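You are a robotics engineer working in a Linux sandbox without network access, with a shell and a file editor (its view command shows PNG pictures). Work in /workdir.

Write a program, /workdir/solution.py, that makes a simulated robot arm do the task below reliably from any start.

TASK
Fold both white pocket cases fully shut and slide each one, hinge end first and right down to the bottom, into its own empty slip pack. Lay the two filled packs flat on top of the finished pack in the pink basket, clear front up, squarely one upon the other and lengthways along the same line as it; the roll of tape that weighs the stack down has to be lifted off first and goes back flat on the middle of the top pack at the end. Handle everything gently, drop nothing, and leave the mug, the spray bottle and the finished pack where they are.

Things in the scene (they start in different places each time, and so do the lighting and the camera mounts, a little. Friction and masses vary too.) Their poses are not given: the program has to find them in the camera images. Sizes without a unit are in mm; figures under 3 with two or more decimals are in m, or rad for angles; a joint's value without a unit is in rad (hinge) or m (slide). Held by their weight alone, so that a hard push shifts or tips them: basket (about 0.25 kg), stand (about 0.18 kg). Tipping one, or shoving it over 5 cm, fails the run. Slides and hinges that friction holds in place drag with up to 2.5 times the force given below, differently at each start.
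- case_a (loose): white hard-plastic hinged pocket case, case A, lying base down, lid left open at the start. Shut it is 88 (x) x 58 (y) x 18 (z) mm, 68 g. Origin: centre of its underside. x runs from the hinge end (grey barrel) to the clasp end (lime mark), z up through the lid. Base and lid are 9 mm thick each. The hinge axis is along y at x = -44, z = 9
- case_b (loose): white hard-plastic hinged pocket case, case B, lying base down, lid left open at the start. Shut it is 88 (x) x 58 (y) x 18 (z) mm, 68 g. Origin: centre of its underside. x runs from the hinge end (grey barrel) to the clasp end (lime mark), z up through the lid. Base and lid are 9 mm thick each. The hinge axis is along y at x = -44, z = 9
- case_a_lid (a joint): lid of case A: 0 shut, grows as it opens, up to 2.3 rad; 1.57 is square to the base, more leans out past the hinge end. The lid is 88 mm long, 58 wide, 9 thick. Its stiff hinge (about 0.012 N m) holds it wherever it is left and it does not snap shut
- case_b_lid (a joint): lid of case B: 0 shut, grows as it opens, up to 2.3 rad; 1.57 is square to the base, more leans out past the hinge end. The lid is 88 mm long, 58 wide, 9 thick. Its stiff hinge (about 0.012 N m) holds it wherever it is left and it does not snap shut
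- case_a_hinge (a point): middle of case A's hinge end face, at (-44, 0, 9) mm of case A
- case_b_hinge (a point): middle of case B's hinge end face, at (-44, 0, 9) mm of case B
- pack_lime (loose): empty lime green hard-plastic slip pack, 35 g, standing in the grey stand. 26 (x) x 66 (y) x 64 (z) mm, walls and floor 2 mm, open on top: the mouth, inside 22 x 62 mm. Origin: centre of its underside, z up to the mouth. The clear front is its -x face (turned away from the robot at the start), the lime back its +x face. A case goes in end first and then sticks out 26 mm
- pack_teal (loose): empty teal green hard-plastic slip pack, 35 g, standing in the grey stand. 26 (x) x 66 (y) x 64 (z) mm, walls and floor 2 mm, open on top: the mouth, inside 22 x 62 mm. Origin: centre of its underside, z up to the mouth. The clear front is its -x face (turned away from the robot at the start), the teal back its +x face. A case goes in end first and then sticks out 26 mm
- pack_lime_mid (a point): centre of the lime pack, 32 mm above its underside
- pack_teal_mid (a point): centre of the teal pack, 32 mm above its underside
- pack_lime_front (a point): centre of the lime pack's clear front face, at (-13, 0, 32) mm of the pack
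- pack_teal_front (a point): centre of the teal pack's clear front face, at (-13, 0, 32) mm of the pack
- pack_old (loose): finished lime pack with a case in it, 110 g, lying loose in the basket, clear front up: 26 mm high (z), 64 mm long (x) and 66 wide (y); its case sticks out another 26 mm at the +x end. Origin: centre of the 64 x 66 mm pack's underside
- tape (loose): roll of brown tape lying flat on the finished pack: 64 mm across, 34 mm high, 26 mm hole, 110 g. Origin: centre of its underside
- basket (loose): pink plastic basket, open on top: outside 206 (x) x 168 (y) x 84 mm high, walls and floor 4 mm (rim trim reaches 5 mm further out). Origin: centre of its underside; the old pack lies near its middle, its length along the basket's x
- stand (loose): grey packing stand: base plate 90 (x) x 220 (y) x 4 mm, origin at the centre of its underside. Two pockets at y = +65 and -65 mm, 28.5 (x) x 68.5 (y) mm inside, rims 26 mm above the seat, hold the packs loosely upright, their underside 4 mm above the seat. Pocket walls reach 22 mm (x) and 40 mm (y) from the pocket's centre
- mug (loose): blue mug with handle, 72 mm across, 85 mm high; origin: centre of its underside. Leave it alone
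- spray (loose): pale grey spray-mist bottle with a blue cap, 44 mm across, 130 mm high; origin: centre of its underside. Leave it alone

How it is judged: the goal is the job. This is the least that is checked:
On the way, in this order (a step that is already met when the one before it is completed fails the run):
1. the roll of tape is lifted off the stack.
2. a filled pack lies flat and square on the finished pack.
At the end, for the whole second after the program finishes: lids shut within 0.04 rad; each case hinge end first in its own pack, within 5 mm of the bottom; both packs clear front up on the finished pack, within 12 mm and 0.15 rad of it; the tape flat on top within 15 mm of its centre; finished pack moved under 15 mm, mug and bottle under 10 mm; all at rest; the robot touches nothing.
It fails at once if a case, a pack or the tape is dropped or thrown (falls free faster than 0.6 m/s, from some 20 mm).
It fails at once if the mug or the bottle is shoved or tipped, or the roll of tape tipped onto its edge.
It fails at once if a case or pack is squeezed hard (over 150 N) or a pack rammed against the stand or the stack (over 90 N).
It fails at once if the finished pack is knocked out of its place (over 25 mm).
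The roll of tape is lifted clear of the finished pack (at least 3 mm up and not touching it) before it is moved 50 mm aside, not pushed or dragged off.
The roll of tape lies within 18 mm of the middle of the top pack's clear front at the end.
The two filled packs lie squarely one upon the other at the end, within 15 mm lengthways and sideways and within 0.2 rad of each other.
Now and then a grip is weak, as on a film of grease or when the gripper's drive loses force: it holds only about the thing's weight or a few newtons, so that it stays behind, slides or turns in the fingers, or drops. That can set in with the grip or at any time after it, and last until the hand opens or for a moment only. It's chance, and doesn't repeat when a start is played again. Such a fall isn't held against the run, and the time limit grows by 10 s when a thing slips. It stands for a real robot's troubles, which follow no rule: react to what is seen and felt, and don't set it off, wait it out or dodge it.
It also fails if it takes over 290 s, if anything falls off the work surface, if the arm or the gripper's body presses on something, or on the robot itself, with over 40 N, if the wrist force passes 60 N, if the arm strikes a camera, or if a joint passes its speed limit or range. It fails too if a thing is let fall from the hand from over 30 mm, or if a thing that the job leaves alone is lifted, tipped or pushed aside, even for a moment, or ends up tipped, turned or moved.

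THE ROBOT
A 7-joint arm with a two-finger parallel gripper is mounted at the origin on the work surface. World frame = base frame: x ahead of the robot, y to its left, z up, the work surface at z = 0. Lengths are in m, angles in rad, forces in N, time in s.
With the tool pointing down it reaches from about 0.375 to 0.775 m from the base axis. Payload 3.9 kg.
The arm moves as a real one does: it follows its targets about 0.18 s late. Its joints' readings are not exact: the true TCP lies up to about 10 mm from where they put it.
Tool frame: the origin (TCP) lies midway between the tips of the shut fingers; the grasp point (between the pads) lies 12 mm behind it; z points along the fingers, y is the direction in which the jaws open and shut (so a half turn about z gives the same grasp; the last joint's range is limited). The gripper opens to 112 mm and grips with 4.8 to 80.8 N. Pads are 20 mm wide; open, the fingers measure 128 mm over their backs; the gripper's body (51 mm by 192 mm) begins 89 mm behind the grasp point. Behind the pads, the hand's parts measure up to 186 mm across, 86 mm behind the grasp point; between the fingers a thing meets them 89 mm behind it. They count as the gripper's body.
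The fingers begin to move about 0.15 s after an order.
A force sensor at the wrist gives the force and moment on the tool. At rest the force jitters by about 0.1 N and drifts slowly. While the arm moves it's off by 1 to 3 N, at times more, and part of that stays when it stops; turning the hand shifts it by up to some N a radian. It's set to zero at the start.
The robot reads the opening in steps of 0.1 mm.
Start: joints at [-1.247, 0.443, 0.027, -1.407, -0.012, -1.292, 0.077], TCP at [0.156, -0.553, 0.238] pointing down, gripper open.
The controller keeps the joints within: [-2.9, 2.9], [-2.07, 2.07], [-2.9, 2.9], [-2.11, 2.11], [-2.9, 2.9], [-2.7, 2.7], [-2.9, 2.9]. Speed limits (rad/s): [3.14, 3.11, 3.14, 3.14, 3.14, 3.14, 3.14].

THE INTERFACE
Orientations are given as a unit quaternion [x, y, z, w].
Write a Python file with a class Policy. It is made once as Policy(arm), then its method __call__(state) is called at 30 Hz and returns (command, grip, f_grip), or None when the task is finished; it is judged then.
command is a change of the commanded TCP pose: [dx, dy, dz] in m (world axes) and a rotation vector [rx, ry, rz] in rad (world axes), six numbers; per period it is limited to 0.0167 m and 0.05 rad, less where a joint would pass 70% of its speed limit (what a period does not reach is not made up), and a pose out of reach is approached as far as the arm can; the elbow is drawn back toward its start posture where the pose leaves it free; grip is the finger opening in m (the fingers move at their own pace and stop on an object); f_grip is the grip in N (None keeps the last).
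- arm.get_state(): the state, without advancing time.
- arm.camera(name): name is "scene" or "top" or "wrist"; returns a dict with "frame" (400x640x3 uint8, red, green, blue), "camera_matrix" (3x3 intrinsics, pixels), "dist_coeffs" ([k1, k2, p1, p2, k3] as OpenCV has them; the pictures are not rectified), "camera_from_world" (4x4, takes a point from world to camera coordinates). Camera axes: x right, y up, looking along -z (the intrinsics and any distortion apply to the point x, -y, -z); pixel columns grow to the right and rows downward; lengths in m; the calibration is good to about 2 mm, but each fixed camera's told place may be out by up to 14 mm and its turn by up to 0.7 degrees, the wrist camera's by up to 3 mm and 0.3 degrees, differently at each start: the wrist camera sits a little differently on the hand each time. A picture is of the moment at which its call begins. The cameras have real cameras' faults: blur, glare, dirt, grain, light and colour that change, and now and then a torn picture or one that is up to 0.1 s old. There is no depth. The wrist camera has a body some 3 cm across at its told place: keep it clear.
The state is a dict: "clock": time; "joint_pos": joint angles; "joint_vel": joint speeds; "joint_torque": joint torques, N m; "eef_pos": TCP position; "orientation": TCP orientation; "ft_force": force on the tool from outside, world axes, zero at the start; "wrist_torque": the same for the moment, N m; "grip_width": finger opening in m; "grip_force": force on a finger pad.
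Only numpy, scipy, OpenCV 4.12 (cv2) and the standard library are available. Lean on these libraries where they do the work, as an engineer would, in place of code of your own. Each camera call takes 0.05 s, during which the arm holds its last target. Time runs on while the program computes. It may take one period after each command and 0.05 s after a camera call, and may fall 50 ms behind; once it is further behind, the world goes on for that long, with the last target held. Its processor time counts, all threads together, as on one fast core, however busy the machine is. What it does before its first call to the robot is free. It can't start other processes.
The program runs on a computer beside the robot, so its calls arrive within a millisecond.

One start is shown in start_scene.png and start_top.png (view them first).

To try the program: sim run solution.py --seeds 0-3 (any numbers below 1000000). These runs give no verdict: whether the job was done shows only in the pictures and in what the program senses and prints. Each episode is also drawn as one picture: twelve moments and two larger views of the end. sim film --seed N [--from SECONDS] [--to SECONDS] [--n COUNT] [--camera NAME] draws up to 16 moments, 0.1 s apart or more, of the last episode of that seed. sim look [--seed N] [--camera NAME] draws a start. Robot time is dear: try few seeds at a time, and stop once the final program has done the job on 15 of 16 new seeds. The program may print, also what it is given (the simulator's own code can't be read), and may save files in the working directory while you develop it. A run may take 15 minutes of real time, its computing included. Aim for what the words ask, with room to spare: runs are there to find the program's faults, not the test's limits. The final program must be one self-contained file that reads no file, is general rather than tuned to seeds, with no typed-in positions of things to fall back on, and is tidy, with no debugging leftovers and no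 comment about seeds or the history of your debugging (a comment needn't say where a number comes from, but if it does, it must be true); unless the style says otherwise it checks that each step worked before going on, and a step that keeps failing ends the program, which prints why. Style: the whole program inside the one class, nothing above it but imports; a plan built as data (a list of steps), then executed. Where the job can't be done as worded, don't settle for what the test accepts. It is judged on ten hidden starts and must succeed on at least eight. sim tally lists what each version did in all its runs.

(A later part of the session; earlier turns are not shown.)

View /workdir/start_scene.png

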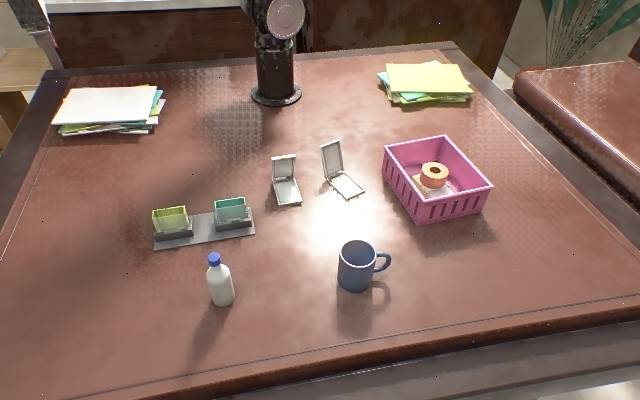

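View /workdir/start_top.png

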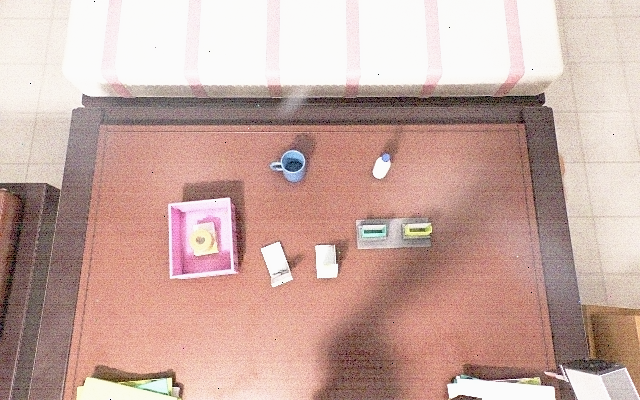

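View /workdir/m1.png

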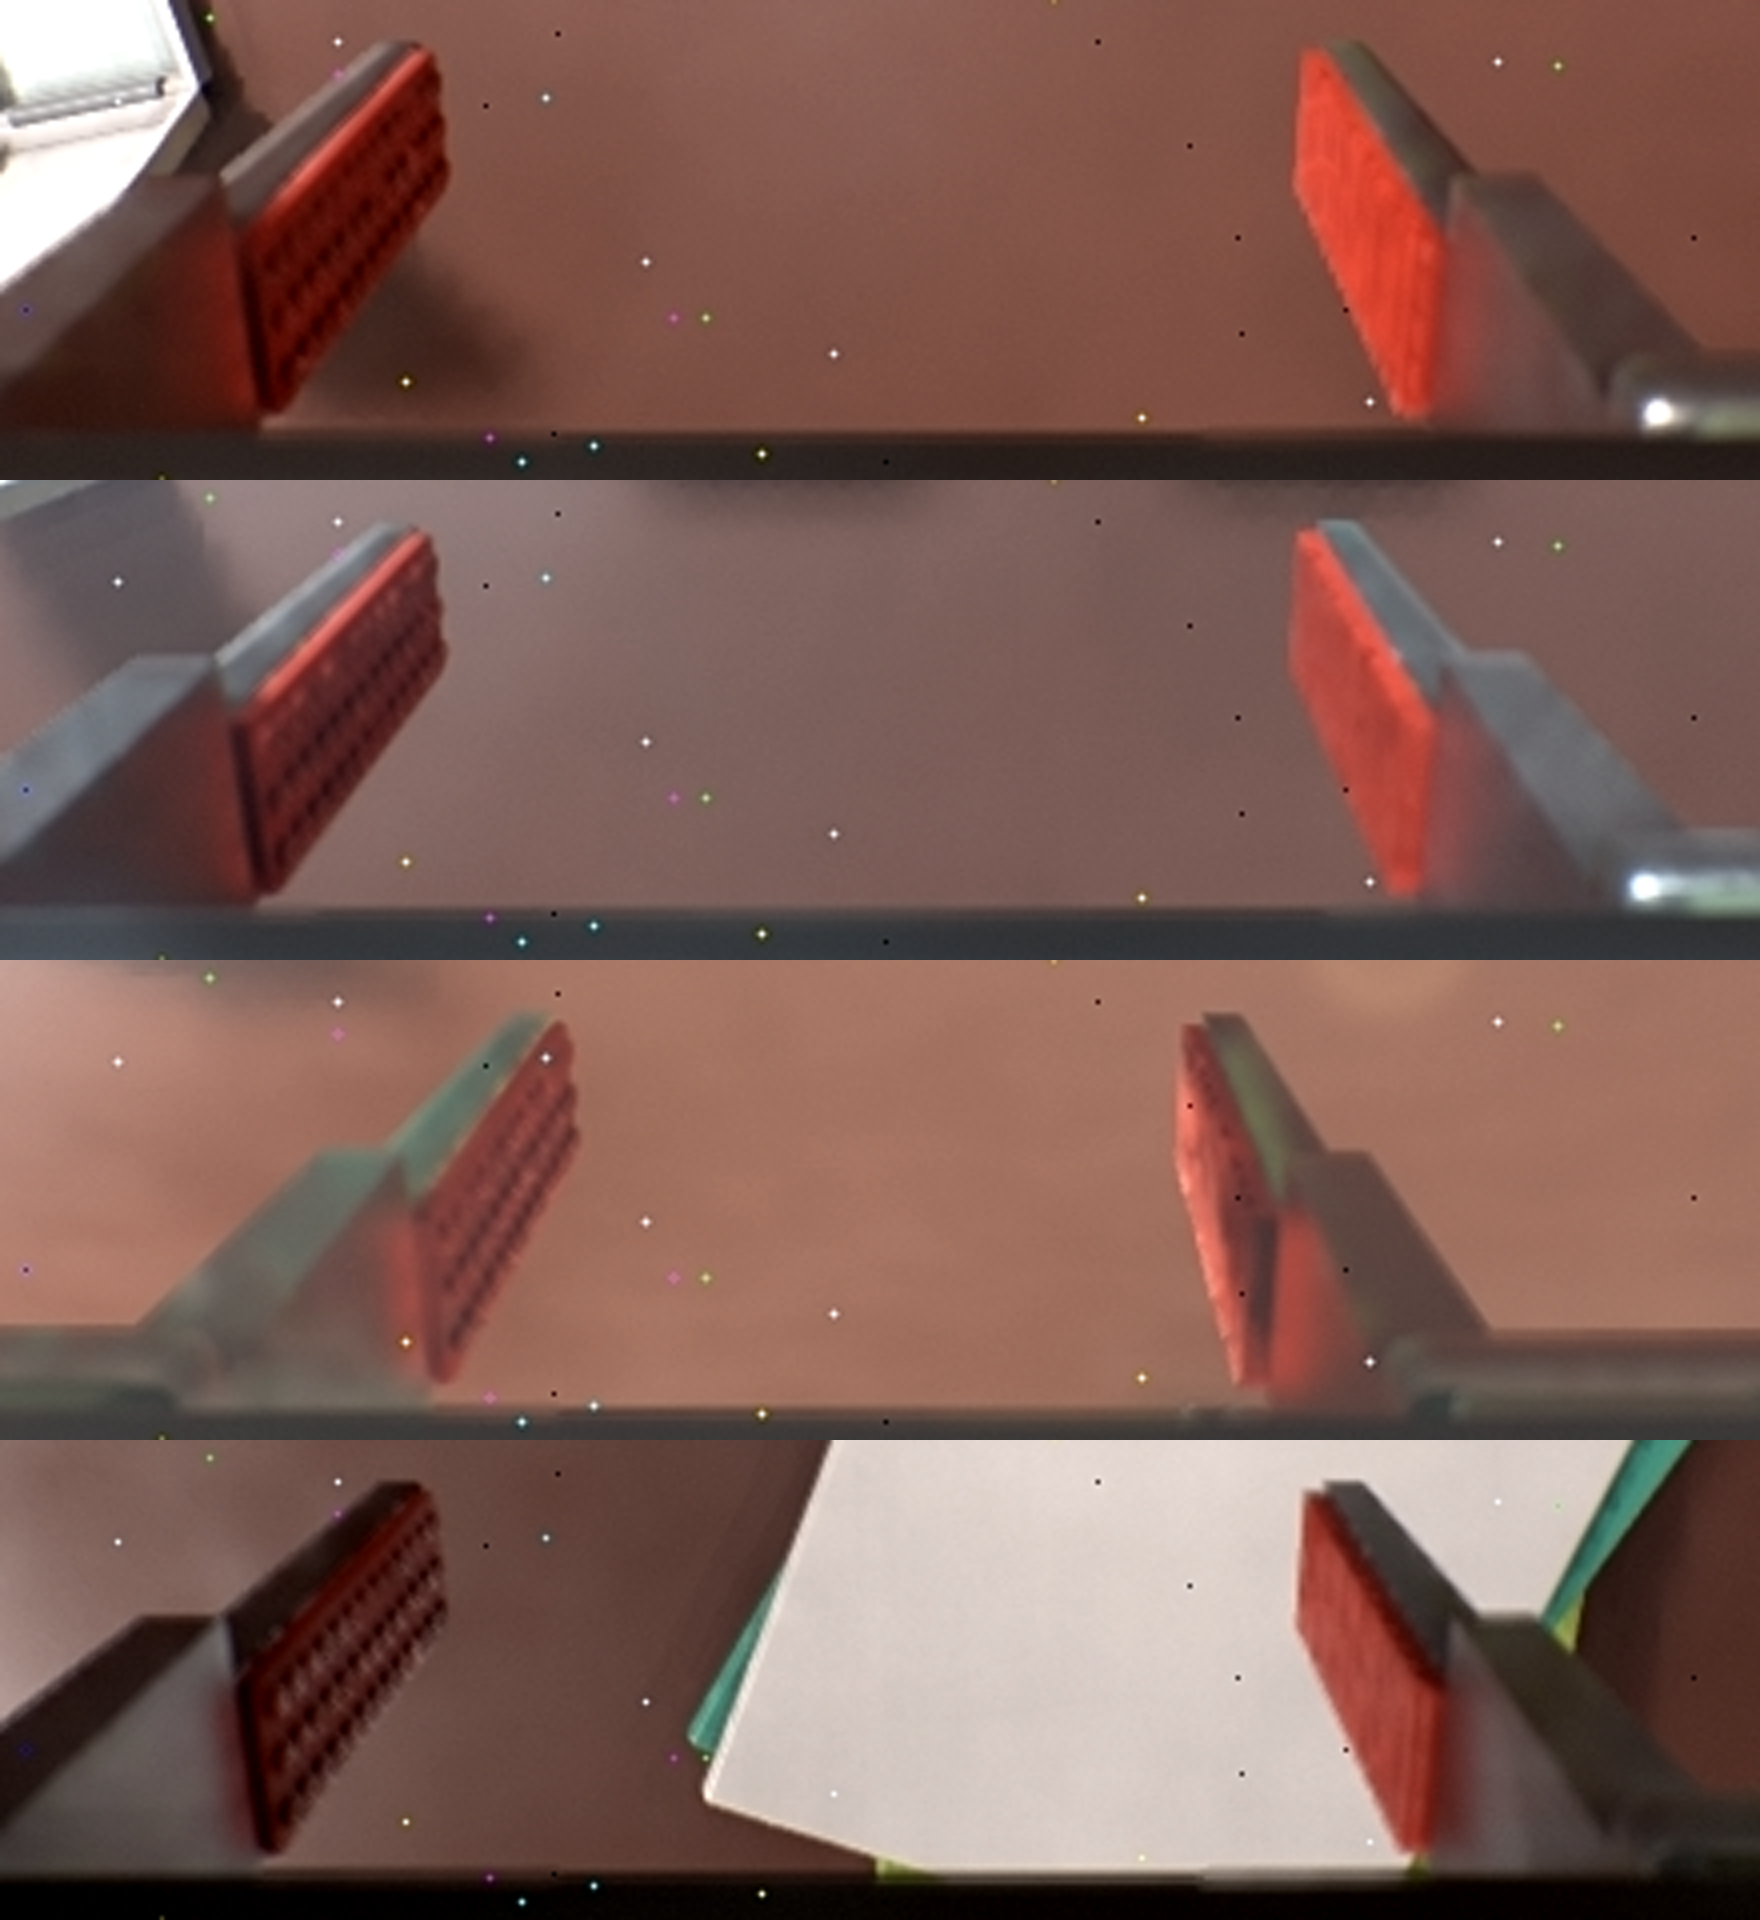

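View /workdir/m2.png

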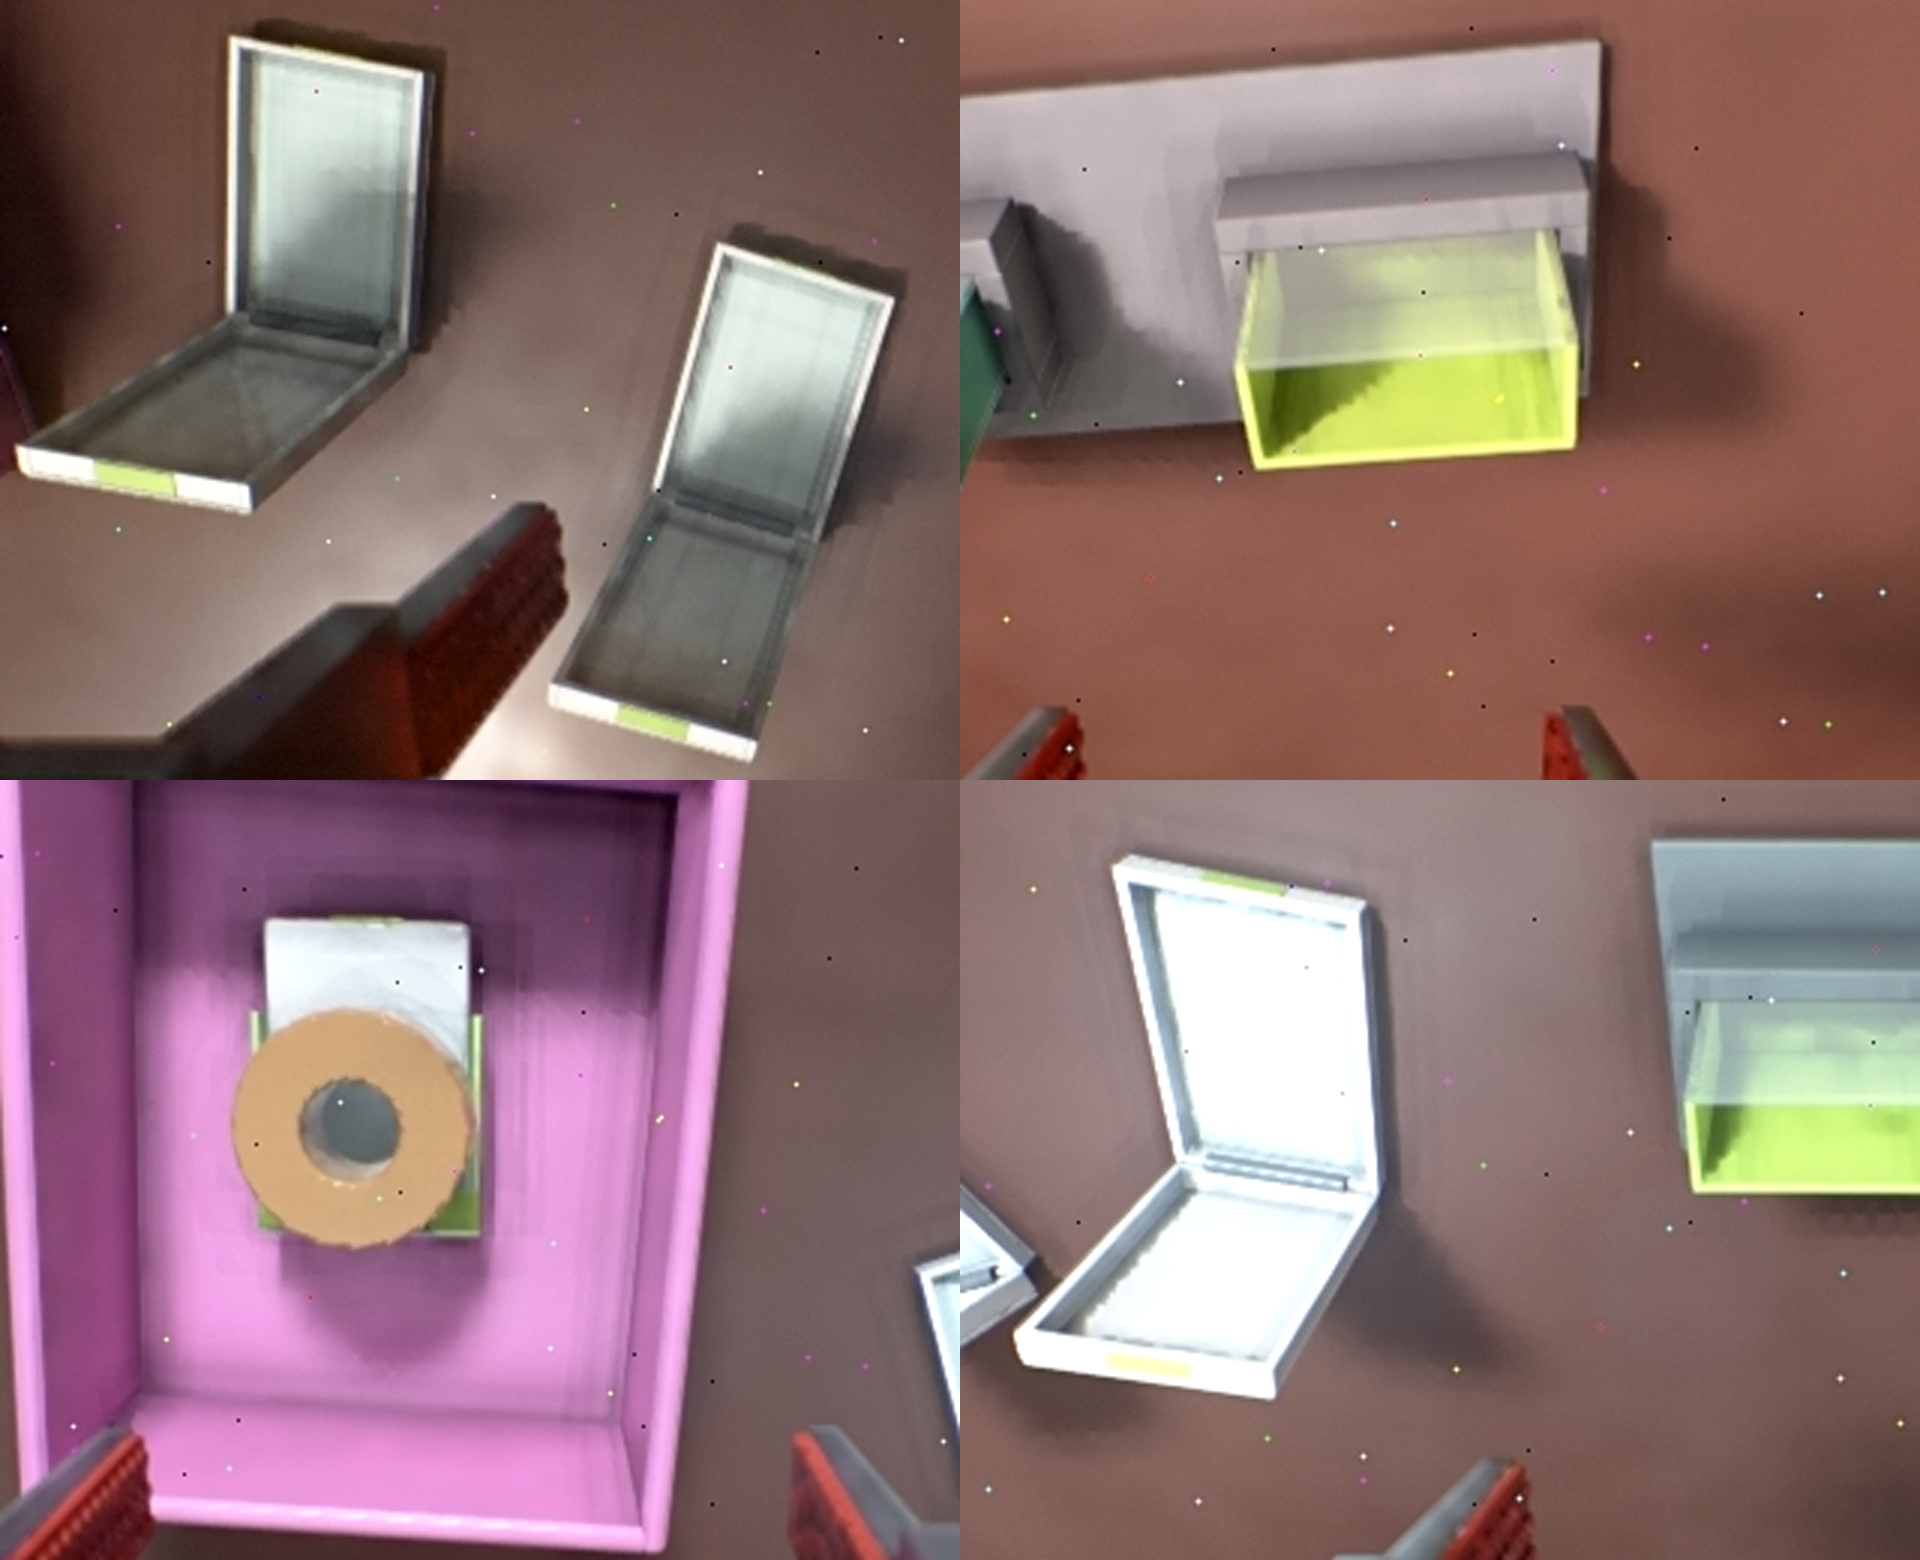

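```bash
cd /workdir; cat > dev/fing.py <<'EOF'
import pickle,glob,cv2,numpy as np
from scipy.spatial.transform import Rotation as R
D=[pickle.load(open(f,'rb'))[1] for f in sorted(glob.glob('data/probe2*'))]
med=lambda s:np.median([c['frame'] for c in s[1]],0).astype(np.float32)[...,::-1]
out=[]
for js,w in (((3,4,5,6),.112),((7,8),.08)):
    A=0
    for d in D:
        for j in js:
            I=cv2.GaussianBlur(med(d[j]),(0,0),.6);g=np.sqrt((cv2.Sobel(I,-1,1,0)**2+cv2.Sobel(I,-1,0,1)**2).sum(2))/8
            A=A+g/(g+10)
    A=A/A.max()*255
    s=D[0][js[0]];c=s[1][0];st=s[2]
    T=np.eye(4);T[:3,:3]=R.from_quat(st['orientation']).as_matrix();T[:3,3]=st['eef_pos']
    M=np.diag([1,-1,-1,1])@c['camera_from_world']@T
    I=cv2.cvtColor(cv2.resize(A[225:365,80:520].astype(np.uint8),None,fx=4,fy=4,interpolation=cv2.INTER_CUBIC),cv2.COLOR_GRAY2BGR)
    def pr(P):
        u=cv2.projectPoints(np.array(P,float),cv2.Rodrigues(M[:3,:3])[0],M[:3,3],c['camera_matrix'],np.array(c['dist_coeffs']))[0][:,0]
        return ((u-[80,225]+.5)*4).astype(np.int32)
    for sg in (1,-1):
        y=sg*w/2
        cv2.polylines(I,[pr([[.01,y,0],[-.01,y,0],[-.01,y,-.05],[.01,y,-.05]])],True,(0,0,255))
        cv2.polylines(I,[pr([[.01,y+sg*.008,0],[.01,y+sg*.008,-.05]])],True,(0,255,0))
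    cv2.polylines(I,[pr([[.0255,-.09,-.101],[.0255,0,-.101],[.0255,.09,-.101]])],False,(0,255,0))
    out.append(I)
cv2.imwrite('m1.png',np.vstack(out))
EOF
python3 dev/fing.py
```

View /workdir/m1.png

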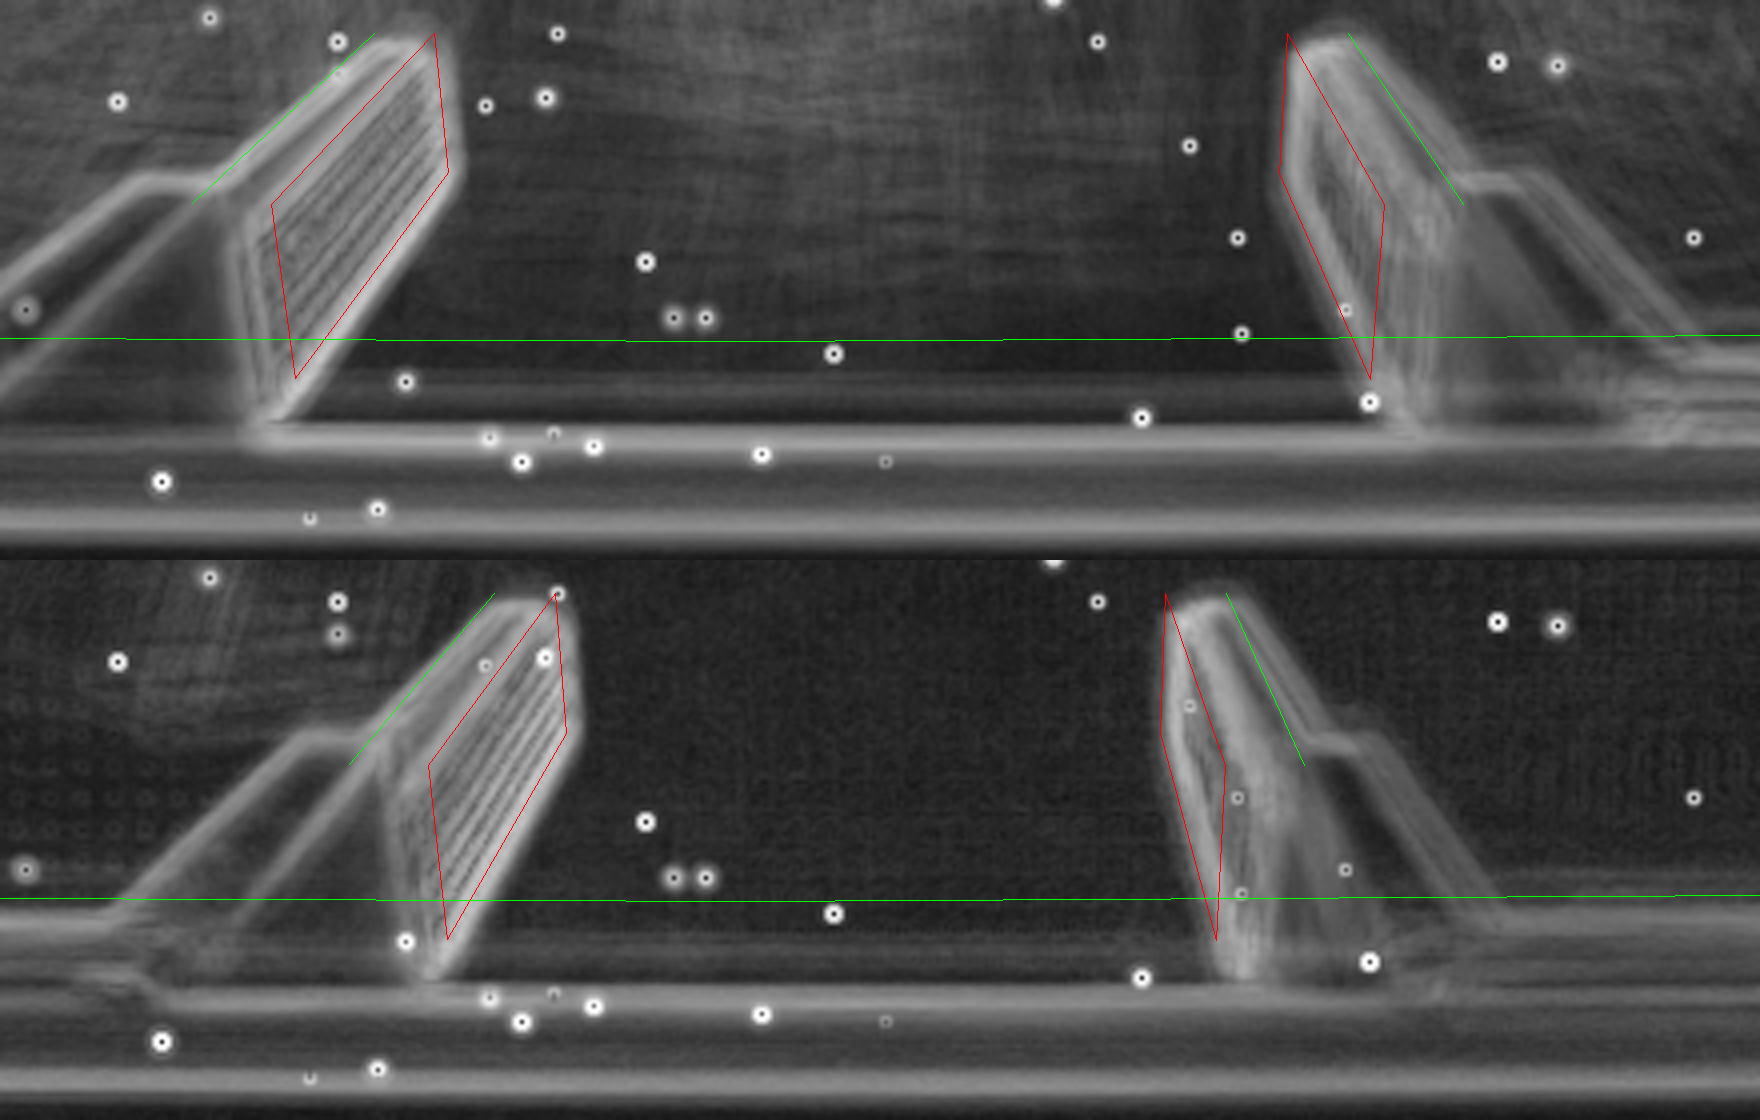

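```bash
cd /workdir; cat > dev/vis.py <<'EOF'
import functools
import itertools
from types import SimpleNamespace as Record

import cv2
import numpy as np
from scipy.spatial.transform import Rotation


class Policy:
    # ---------------------------------------------------------------- geometry

    @staticmethod
    def frame(xyz=(0, 0, 0), yaw=0.0, pitch=0.0):
        """4x4 pose: turned by pitch about y, then by yaw about z."""
        c, s, cp, sp = np.cos(yaw), np.sin(yaw), np.cos(pitch), np.sin(pitch)
        return np.array([[c * cp, -s, c * sp, xyz[0]], [s * cp, c, s * sp, xyz[1]],
                         [-sp, 0, cp, xyz[2]], [0, 0, 0, 1]])

    @staticmethod
    def apply(pose, points):
        return np.asarray(points, float) @ pose[:3, :3].T + pose[:3, 3]

    def parts(self, kind, pose, play=0.0):
        """A thing as a list of (style, pose of the part's centre, size).

        Styles: a "box" has edges and hides what is behind it, a "block" only
        hides, a "loop" (rectangle), a "ring" and a "line" (along x) are bare edges.
        """
        def part(style, centre, size, base=pose, **turn):
            return style, base @ self.frame(np.array(centre) / 1000, **turn), tuple(v / 1000 for v in size)

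        if kind == "open case":
            hinge = pose @ self.frame((-.044, 0, .009), pitch=-play)
            return [part("box", (0, 0, 4.5), (88, 58, 9)), part("box", (44, 0, 4.5), (88, 58, 9), hinge)]
        if kind == "case":
            return [part("box", (0, 0, 0), (88, 58, 18))]
        if kind == "pack":
            return [part("box", (0, 0, 32), (26, 66, 64)), part("loop", (0, 0, 64), (22, 62, 0))]
        if kind == "filled pack":
            return [part("box", (0, 0, 0), (64, 66, 26)), part("box", (14 + 1000 * play, 0, -1), (88, 58, 18))]
        if kind == "tape":
            return [part("ring", (0, 0, 17), (64, 64, 0)), part("ring", (0, 0, 17), (26, 26, 0)),
                    part("ring", (0, 0, -17), (64, 64, 0))] + [
                        part("block", (0, 0, 0), (58, 25, 34), yaw=k * np.pi / 4) for k in range(4)]
        if kind == "stand":
            return [part("box", (0, 0, 2), (90, 220, 4))] + [
                part("box", (0, y, 15), (44, 80, 22)) for y in (-65, 65)]
        if kind == "basket":
            return [part("loop", (0, 0, 82), (216, 178, 0)), part("loop", (0, 0, 82), (198, 160, 0))] + [
                part("block", (s * x, s * y, 42), size) for s in (-1, 1)
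                for x, y, size in ((103, 0, (5, 168, 78)), (0, 84, (206, 5, 78)))]
        if kind == "hand":
            half = 500 * play
            return [part("block", (0, 0, -140), (47, 192, 78))] + [
                part("block", (0, s * (half + y), z), size) for s in (-1, 1)
                for y, z, size in ((4, -29, (21, 9, 58)), (11, -75, (28, 16, 54)))]
        if kind == "fingers":
            half, F = 500 * play, self.F
            along = dict(pitch=np.pi / 2)
            return [p for s in (-1, 1) for p in (
                part("line", (F[0], s * half, -27), (48, 0, 0), **along),
                part("line", (0, s * half, F[1]), (16, 0, 0)),
                part("line", (10, s * (half + F[2]), -20), (36, 0, 0), **along),
                part("line", (10, s * (half + 5.5), F[3]), (4, 0, 0), yaw=np.pi / 2),
                part("line", (F[4], s * (half + 12), -50), (6, 0, 0), yaw=np.pi / 2))]
    F = (-9.3, -1, 8, -1, 13)

    @staticmethod
    @functools.cache
    def outline(style, size):
        """Points along a part's edges, and the edges' directions there, in the part's frame."""
        half = np.array(size) / 2
        if style == "ring":
            a = np.linspace(0, 2 * np.pi, int(half[0] * 1600), endpoint=False)
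            return half[0] * np.c_[np.cos(a), np.sin(a), 0 * a], np.c_[-np.sin(a), np.cos(a), 0 * a]
        points, directions = [], []
        for axis in np.flatnonzero(half) if style != "block" else ():
            n = 8 if style == "line" else int(np.clip(size[axis] / .004, 1, 30))
            spans = [(np.arange(n) + .5 - n / 2) / n * size[k] * .94 if k == axis else sorted({-half[k], half[k]})
                     for k in range(3)]
            for point in itertools.product(*spans):
                points.append(point)
                directions.append(np.eye(3)[axis])
        return np.reshape(points, (-1, 3)), np.reshape(directions, (-1, 3))

    def edges(self, parts):
        lines = [(pose, *self.outline(style, size)) for style, pose, size in parts]
        return (np.vstack([self.apply(pose, p) for pose, p, _ in lines]),
                np.vstack([d @ pose[:3, :3].T for pose, _, d in lines]))

    @staticmethod
    def hidden(eye, points, parts):
        """Which points have a solid part between them and the eye."""
        solids = [(pose, size) for style, pose, size in parts if style in ("box", "block")]
        if not solids:
            return np.zeros(len(points), bool)
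        poses = np.array([pose for pose, _ in solids])
        half = np.array([size for _, size in solids])[:, None] / 2 - .0002
        start = (eye - poses[:, None, :3, 3]) @ poses[:, :3, :3]
        ray = (points - eye) @ poses[:, :3, :3] + 1e-12
        a, b = (-half - start) / ray, (half - start) / ray
        enter, leave = np.minimum(a, b).max(2), np.maximum(a, b).min(2)
        return ((enter < leave) & (enter < 1) & (leave > 0)).any(0)

    # ------------------------------------------------------------------ vision

    @staticmethod
    def gradients(image):
        """Colour structure tensor (xx, xy, yy) per pixel."""
        smooth = cv2.GaussianBlur(image.astype(np.float32), (0, 0), .6)
        gx, gy = (cv2.Scharr(smooth, -1, *d, scale=1 / 32) for d in ((1, 0), (0, 1)))
        mean = np.full((1, 3), 1 / 3, np.float32)
        return cv2.merge([cv2.transform(a * b, mean) for a, b in ((gx, gx), (gx, gy), (gy, gy))])

    @staticmethod
    def across(tensor, nx, ny):
        """Strength of an edge that has the normal (nx, ny)."""
        return np.sqrt(np.maximum((tensor[..., 0] - tensor[..., 2]) * (nx * nx - ny * ny)
                                  + 4 * tensor[..., 1] * nx * ny, 0))

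    def make_view(self, shots, tool, width):
        a, b, c = (s["frame"] for s in shots)
        image = np.maximum(np.minimum(a, b), np.minimum(np.maximum(a, b), c))
        matrix = np.array(shots[1]["camera_matrix"], float)
        image = cv2.undistort(image, matrix, np.array(shots[1]["dist_coeffs"], float))
        from_world = np.diag([1., -1, -1, 1]) @ shots[1]["camera_from_world"]
        tensor = self.gradients(image)
        grain = float(np.sqrt(np.median(tensor[::4, ::4, 0] + tensor[::4, ::4, 2])))
        view = Record(image=image, tensor=tensor, faint=max(1.5, 2.5 * grain), matrix=matrix, told=from_world,
                      tool=tool, width=width, hand=[] if tool is None else self.parts("hand", tool, width))
        return self.aim(view)

    def aim(self, view):
        """Set a view's projection, corrected for how the wrist camera really sits."""
        from_world = view.told
        if view.tool is not None:
            from_world = from_world @ self.frame(view.tool[:3, :3] @ self.mount)
        view.projection = view.matrix @ from_world[:3]
        view.eye = np.linalg.inv(from_world)[:3, 3]
        return view
    mount = np.zeros(3)

    @staticmethod
    def project(view, points):
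        uvw = points @ view.projection[:, :3].T + view.projection[:, 3]
        return uvw[..., :2] / np.maximum(uvw[..., 2:], 1e-3)

    def visible(self, view, points, parts):
        pixels = self.project(view, points)
        inside = ((pixels > 8) & (pixels < np.array(view.image.shape[1::-1]) - 8)).all(1)
        inside[inside] = ~self.hidden(view.eye, points[inside], parts)
        return inside

    def match(self, view, points, directions, reach):
        """For each model point: the normal in the picture, the distance along it to an edge, the edge's weight."""
        pixels = self.project(view, points)
        along = self.project(view, points + .001 * directions) - pixels
        normals = along[:, ::-1] * (1, -1) / (np.linalg.norm(along, axis=1)[:, None] + 1e-9)
        steps = np.arange(-reach - 1, reach + 1.1, .5)
        grid = (pixels[:, None] + steps[:, None] * normals[:, None]).astype(np.float32)
        profile = self.across(cv2.remap(view.tensor, grid, None, cv2.INTER_LINEAR), normals[:, :1], normals[:, 1:])
        left, mid, right = profile[:, :-4], profile[:, 2:-2], profile[:, 4:]
        peak = (mid >= profile[:, 1:-3]) & (mid > profile[:, 3:-1]) & (mid > view.faint)
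        offsets = steps[2:-2] + np.clip((right - left) / np.maximum(4 * mid - 2 * left - 2 * right, 1e-6), -.6, .6)
        merit = peak * np.sqrt(mid) * np.exp(-(offsets / (reach + .5)) ** 2)
        pick = np.arange(len(points)), merit.argmax(1)
        return normals, offsets[pick], peak[pick] * mid[pick] / (mid[pick] + 3 * view.faint)

    def fit(self, kind, pose, play, views, doubt, others=(), starts=((0,) * 7,), axes=np.eye(3), reach=6, keep=3):
        """Fit a thing's edges to the pictures.

        doubt holds the standard deviations of shift (3) and turn (3) along axes and of the play;
        starts are offsets in the same terms. Returns pose, play and the share of the edges found.
        """
        doubt = np.array(doubt, float)
        free = np.flatnonzero(doubt)

        def moved(x):
            new = pose.copy()
            new[:3, :3] = cv2.Rodrigues(axes @ x[3:6])[0] @ pose[:3, :3]
            new[:3, 3] += axes @ x[:3]
            return new, play + x[6]

        def seen(x):
            parts = self.parts(kind, *moved(x))
            points = self.edges(parts)[0]
            masks = [self.visible(v, points, [*parts, *others, *(v.hand if kind != "fingers" else ())])
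                     for v in views]
            return [(v, m) for v, m in zip(views, masks) if m.sum() > 8]

        def score(x, reach):
            points, directions = self.edges(self.parts(kind, *moved(x)))
            found = [self.match(v, points[m], directions[m], reach)[1:] for v, m in seen(x)]
            hits = [w * np.exp(-(d / reach) ** 2 / 2) for d, w in found]
            return sum(h.sum() for h in hits) / (sum(map(len, hits)) + 10)

        def refine(x, centre):
            for r in (reach, reach, (reach + 2) / 2, 3, 2, 2, 1.5):
                if r >= 3:
                    pairs = seen(x)
                points, directions = self.edges(self.parts(kind, *moved(x)))
                nudged = np.array([self.edges(self.parts(kind, *moved(x + 1e-4 * np.eye(7)[k])))[0] for k in free])
                hessian, pull = np.diag(doubt[free] ** -2), (centre - x)[free] / doubt[free] ** 2
                for view, mask in pairs:
                    normals, offsets, weights = self.match(view, points[mask], directions[mask], r)
                    slopes = ((self.project(view, nudged[:, mask]) - self.project(view, points[mask]))
                              * normals).sum(2) / 1e-4
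                    weights = weights / (1 + (2 * offsets / r) ** 2) / 2
                    hessian = hessian + (slopes * weights) @ slopes.T
                    pull = pull + slopes @ (weights * offsets)
                x = x.copy()
                x[free] += np.linalg.solve(hessian, pull)
            return x

        starts = [np.array(s, float) for s in starts]
        if len(starts) > keep:
            starts = sorted(starts, key=lambda x: -score(x, reach / 2))[:keep]
        results = [refine(x, x) for x in starts]
        scores = [score(x, 1) for x in results]
        best = int(np.argmax(scores))
        return *moved(results[best]), scores[best]

    def scan(self, views, parts, height, centre, span, yaws, count):
        """Best places (x, y, yaw) for a flat outline at a known height, in a window of the table."""
        cell, bins = .002, 12
        points, directions = self.edges(parts)
        margin = np.linalg.norm(points[:, :2], axis=1).max() + 2 * cell
        corner = np.array(centre[:2]) - span - margin
        shape = (2 * (np.array(span) + margin) / cell).astype(int)
        plane = np.array([[cell, 0, corner[0]], [0, cell, corner[1]], [0, 0, height], [0, 0, 1]])
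        maps, cover = np.zeros((bins, shape[1], shape[0]), np.float32), .3
        for view in views:
            def warp(image):
                return cv2.warpPerspective(image, view.projection @ plane, tuple(shape),
                                           flags=cv2.INTER_LINEAR | cv2.WARP_INVERSE_MAP)
            clear = np.zeros(view.image.shape[:2], np.float32)
            clear[8:self.HAND_ROW, 8:-8] = 1
            clear, tensor = warp(clear), self.gradients(warp(cv2.GaussianBlur(view.image, (0, 0), .7)))
            for k in range(bins):
                angle = k * np.pi / bins
                edge = self.across(tensor, -float(np.sin(angle)), float(np.cos(angle))) ** 2
                maps[k] += clear * cv2.dilate(edge / (edge + 16 * view.faint ** 2), np.ones((3, 3)))
            cover = cover + clear
        maps /= cover
        maps -= .5 * maps.mean(0)
        pad = int(margin / cell)
        w, h = shape - 2 * pad
        best, best_yaw = np.zeros((h, w), np.float32), np.zeros((h, w))
        for yaw in yaws:
            total = np.zeros((h, w), np.float32)
            spots = np.rint(self.apply(self.frame(yaw=yaw), points)[:, :2] / cell).astype(int) + pad
            kinds = np.rint((np.arctan2(directions[:, 1], directions[:, 0]) + yaw) * bins / np.pi).astype(int) % bins
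            for (i, j), k in zip(spots, kinds):
                total += maps[k, j:j + h, i:i + w]
            best_yaw[total > best] = yaw
            best = np.maximum(best, total)
        rows, cols = np.nonzero((best == cv2.dilate(best, np.ones((11, 11)))) & (best > 0))
        order = np.argsort(-best[rows, cols])[:count]
        return [(*(corner + cell * (np.array([cols[i], rows[i]]) + pad)), best_yaw[rows[i], cols[i]], best[rows[i], cols[i]]/len(points)) for i in order]
    HAND_ROW = 325
EOF
cat > dev/util.py <<'EOF'
import pickle,glob,cv2,numpy as np
from scipy.spatial.transform import Rotation as R
np.set_printoptions(suppress=True,precision=4,linewidth=170)
def tool(st):
    T=np.eye(4);T[:3,:3]=R.from_quat(st['orientation']).as_matrix();T[:3,3]=st['eef_pos'];return T
def load(P,i):
    sh=pickle.load(open(sorted(glob.glob('/workdir/data/probe2*'))[i],'rb'))[1]
    return [P.make_view(c,tool(st) if n=='wrist' else None,st['grip_width']) for n,c,st in sh]
def draw(P,v,parts,k=2,others=(),I=None,hand=True,col=(255,0,0)):
    if I is None: I=cv2.resize(v.image[...,::-1],None,fx=k,fy=k,interpolation=cv2.INTER_CUBIC)
    p,d=P.edges(parts);m=P.visible(v,p,[*parts,*others,*(v.hand if hand else [])])
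    for u in P.project(v,p[m]): cv2.circle(I,tuple(int(x) for x in ((u+.5)*k-.5)*16),16,col,-1,cv2.LINE_AA,4)
    return I
def yaw(T): return np.arctan2(T[1,0],T[0,0])
EOF
cat > dev/t1.py <<'EOF'
import sys,time; sys.path.insert(0,'dev')
from vis import *; from util import *
P=Policy(); ims=[];fi=[]
for i in range(10):
    P.mount=np.zeros(3); V=load(P,i); t=time.time()
    ms=[]
    for v in V[2:]:
        T,_,s=P.fit('fingers',v.tool,v.width,[v],[.002]*3+[0]*4,reach=5,starts=[(x,y,0,0,0,0,0) for x in(-.002,0,.002) for y in (-.002,0,.002)],axes=v.tool[:3,:3]); ms.append(np.r_[v.tool[:3,:3].T@(T-v.tool)[:3,3]*1000,s])
    ms=np.array(ms);print(i,'mount',np.median(ms,0).round(2),ms.std(0).round(2),round(time.time()-t,2))
    P.mount=np.median(ms,0)[:3]/1000
    for v in V:P.aim(v)
    fi.append(draw(P,V[3],P.parts('fingers',V[3].tool,V[3].width),4,hand=False)[920:1340,400:2000])
    S=V[3:7]; t=time.time(); E=np.eye(4); Y=np.arange(-18,18)*np.pi/36
    b=P.scan(S,[('loop',E,(.214,.176,0))],.082,(.53,0),(.15,.4),Y,3)
    s=P.scan(S,[('loop',E,(.09,.22,0))],.004,(.53,0),(.15,.4),Y,3)
    c=P.scan(S,[('loop',E,(.088,.058,0))],.009,(.53,0),(.15,.4),Y,5)
    print(np.array(b+s+c).round(3),time.time()-t)
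cv2.imwrite('m1.png',np.vstack(fi[:4]))
EOF
python3 dev/t1.py
```

View /workdir/m1.png

```text
0 mount [ 0.31  1.27 -1.63  0.33] [0.3  0.21 0.89 0.05] 0.13
[[ 0.542  0.292  0.     0.556]
 [ 0.544  0.266  0.     0.441]
 [ 0.564  0.272 -1.571  0.388]
 [ 0.551 -0.263  0.087  0.522]
 [ 0.561  0.293 -1.571  0.403]
 [ 0.619  0.305  0.     0.392]
 [ 0.555  0.105 -0.349  0.633]
 [ 0.487 -0.039  0.175  0.626]
 [ 0.535 -0.195 -1.484  0.43 ]
 [ 0.543 -0.211 -1.396  0.43 ]
 [ 0.547 -0.193 -1.571  0.426]] 0.1908559799194336
1 mount [-1.49 -0.82 -0.61  0.34] [0.45 0.21 1.13 0.04] 0.13
[[ 0.558  0.316  0.087  0.418]
 [ 0.594  0.32   0.087  0.329]
 [ 0.524  0.314  0.087  0.309]
 [ 0.555 -0.267 -0.087  0.484]
 [ 0.531  0.039 -0.349  0.36 ]
 [ 0.531  0.323 -1.484  0.355]
 [ 0.561  0.107 -0.175  0.606]
 [ 0.495 -0.031 -0.349  0.605]
 [ 0.543 -0.195  1.484  0.404]
 [ 0.531 -0.333  1.484  0.393]
 [ 0.573 -0.199  1.484  0.377]] 0.19121980667114258
2 mount [-2.08  1.83 -0.12  0.32] [0.29 0.23 0.66 0.06] 0.13
[[ 0.548  0.294 -0.087  0.524]
 [ 0.548  0.27  -0.087  0.401]
 [ 0.574  0.27  -1.571  0.371]
 [ 0.535 -0.263 -0.087  0.47 ]
 [ 0.565  0.367  1.484  0.438]
 [ 0.563  0.281  1.484  0.389]
 [ 0.493 -0.057  0.175  0.635]
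 [ 0.509  0.115  0.262  0.622]
 [ 0.519 -0.333  1.484  0.436]
 [ 0.485  0.285  1.484  0.427]
 [ 0.533 -0.333 -1.571  0.417]] 0.17758488655090332
3 mount [0.65 1.48 0.61 0.42] [0.26 0.18 0.54 0.05] 0.13
[[ 0.58   0.302 -0.087  0.404]
 [ 0.514  0.304  0.     0.344]
 [ 0.494  0.11  -1.571  0.337]
 [ 0.551 -0.267  0.175  0.515]
 [ 0.537 -0.191  0.175  0.44 ]
 [ 0.529 -0.135  0.175  0.421]
 [ 0.509 -0.053  0.087  0.628]
 [ 0.527  0.103  0.349  0.61 ]
 [ 0.555 -0.197 -1.396  0.464]
 [ 0.549 -0.333 -1.484  0.463]
 [ 0.579 -0.331 -1.222  0.453]] 0.18042516708374023
4 mount [2.04 1.98 0.53 0.36] [0.29 0.14 0.56 0.04] 0.13
[[ 0.574  0.31  -0.087  0.401]
 [ 0.518  0.312  0.     0.381]
 [ 0.492 -0.252 -1.571  0.351]
 [ 0.539 -0.263  0.175  0.488]
 [ 0.483  0.327 -0.087  0.367]
 [ 0.531 -0.215  0.175  0.359]
 [ 0.555 -0.059  0.262  0.622]
 [ 0.539  0.111 -0.436  0.608]
 [ 0.515 -0.195 -1.396  0.452]
 [ 0.519 -0.215 -1.309  0.449]
 [ 0.535 -0.333 -1.484  0.445]] 0.1735837459564209
5 mount [-0.16  0.67 -1.74  0.37] [0.35 0.11 0.41 0.04] 0.13
[[ 0.566  0.314 -0.087  0.425]
 [ 0.544  0.298  1.484  0.35 ]
 [ 0.6    0.314  0.     0.334]
 [ 0.541 -0.271  0.     0.498]
 [ 0.541 -0.185  0.     0.408]
 [ 0.627  0.327  0.     0.363]
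 [ 0.535 -0.045 -0.175  0.637]
 [ 0.489  0.103  0.349  0.633]
 [ 0.537 -0.199 -1.571  0.447]
 [ 0.523 -0.347  1.484  0.445]
 [ 0.535 -0.347 -1.571  0.433]] 0.18161797523498535
6 mount [-1.07  0.77 -0.25  0.37] [0.19 0.06 0.53 0.02] 0.13
[[ 0.552  0.32   0.     0.475]
 [ 0.552  0.288  0.     0.347]
 [ 0.59   0.322  0.     0.334]
 [ 0.539 -0.273  0.087  0.485]
 [ 0.531 -0.181  0.087  0.394]
 [ 0.633  0.345  0.     0.38 ]
 [ 0.533 -0.047 -0.262  0.611]
 [ 0.485  0.091 -0.087  0.589]
 [ 0.553 -0.335 -1.396  0.455]
 [ 0.535 -0.201 -1.484  0.45 ]
 [ 0.517 -0.201 -1.309  0.442]] 0.1834566593170166
7 mount [-0.37  2.39 -2.62  0.27] [0.21 0.16 0.79 0.06] 0.13
[[ 0.562  0.294  0.     0.361]
 [ 0.598  0.296  0.     0.269]
 [ 0.54   0.314 -1.571  0.246]
 [ 0.569 -0.279  0.087  0.383]
 [ 0.567 -0.251  0.087  0.256]
 [ 0.529  0.371 -1.571  0.245]
 [ 0.495 -0.045  0.262  0.548]
 [ 0.545  0.103 -0.175  0.523]
 [ 0.563 -0.357 -1.571  0.353]
 [ 0.571 -0.289  0.087  0.333]
 [ 0.545 -0.211 -1.396  0.319]] 0.18328857421875
8 mount [-0.18  2.33 -0.47  0.33] [0.35 0.24 0.48 0.03] 0.13
[[ 0.582  0.292  0.087  0.394]
 [ 0.552  0.288  0.     0.338]
 [ 0.53   0.288  0.087  0.321]
 [ 0.531 -0.279  0.175  0.493]
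 [ 0.559  0.025  0.     0.419]
 [ 0.517 -0.205  0.175  0.348]
 [ 0.561 -0.059  0.087  0.625]
 [ 0.559  0.111  0.087  0.588]
 [ 0.531 -0.351 -1.396  0.488]
 [ 0.505 -0.213 -1.309  0.47 ]
 [ 0.509 -0.231 -1.309  0.441]] 0.1816704273223877
9 mount [-1.94 -0.63  0.58  0.39] [0.36 0.27 0.58 0.05] 0.13
[[ 0.584  0.29  -0.087  0.406]
 [ 0.554  0.29   0.     0.364]
 [ 0.56   0.264  1.484  0.334]
 [ 0.545 -0.257  0.087  0.513]
 [ 0.533 -0.175  0.175  0.445]
 [ 0.523 -0.119  0.175  0.398]
 [ 0.517 -0.039  0.087  0.626]
 [ 0.525  0.097 -0.262  0.611]
 [ 0.541 -0.325 -1.484  0.455]
 [ 0.523 -0.193 -1.484  0.453]
 [ 0.555 -0.323 -1.396  0.44 ]] 0.18530058860778809
```

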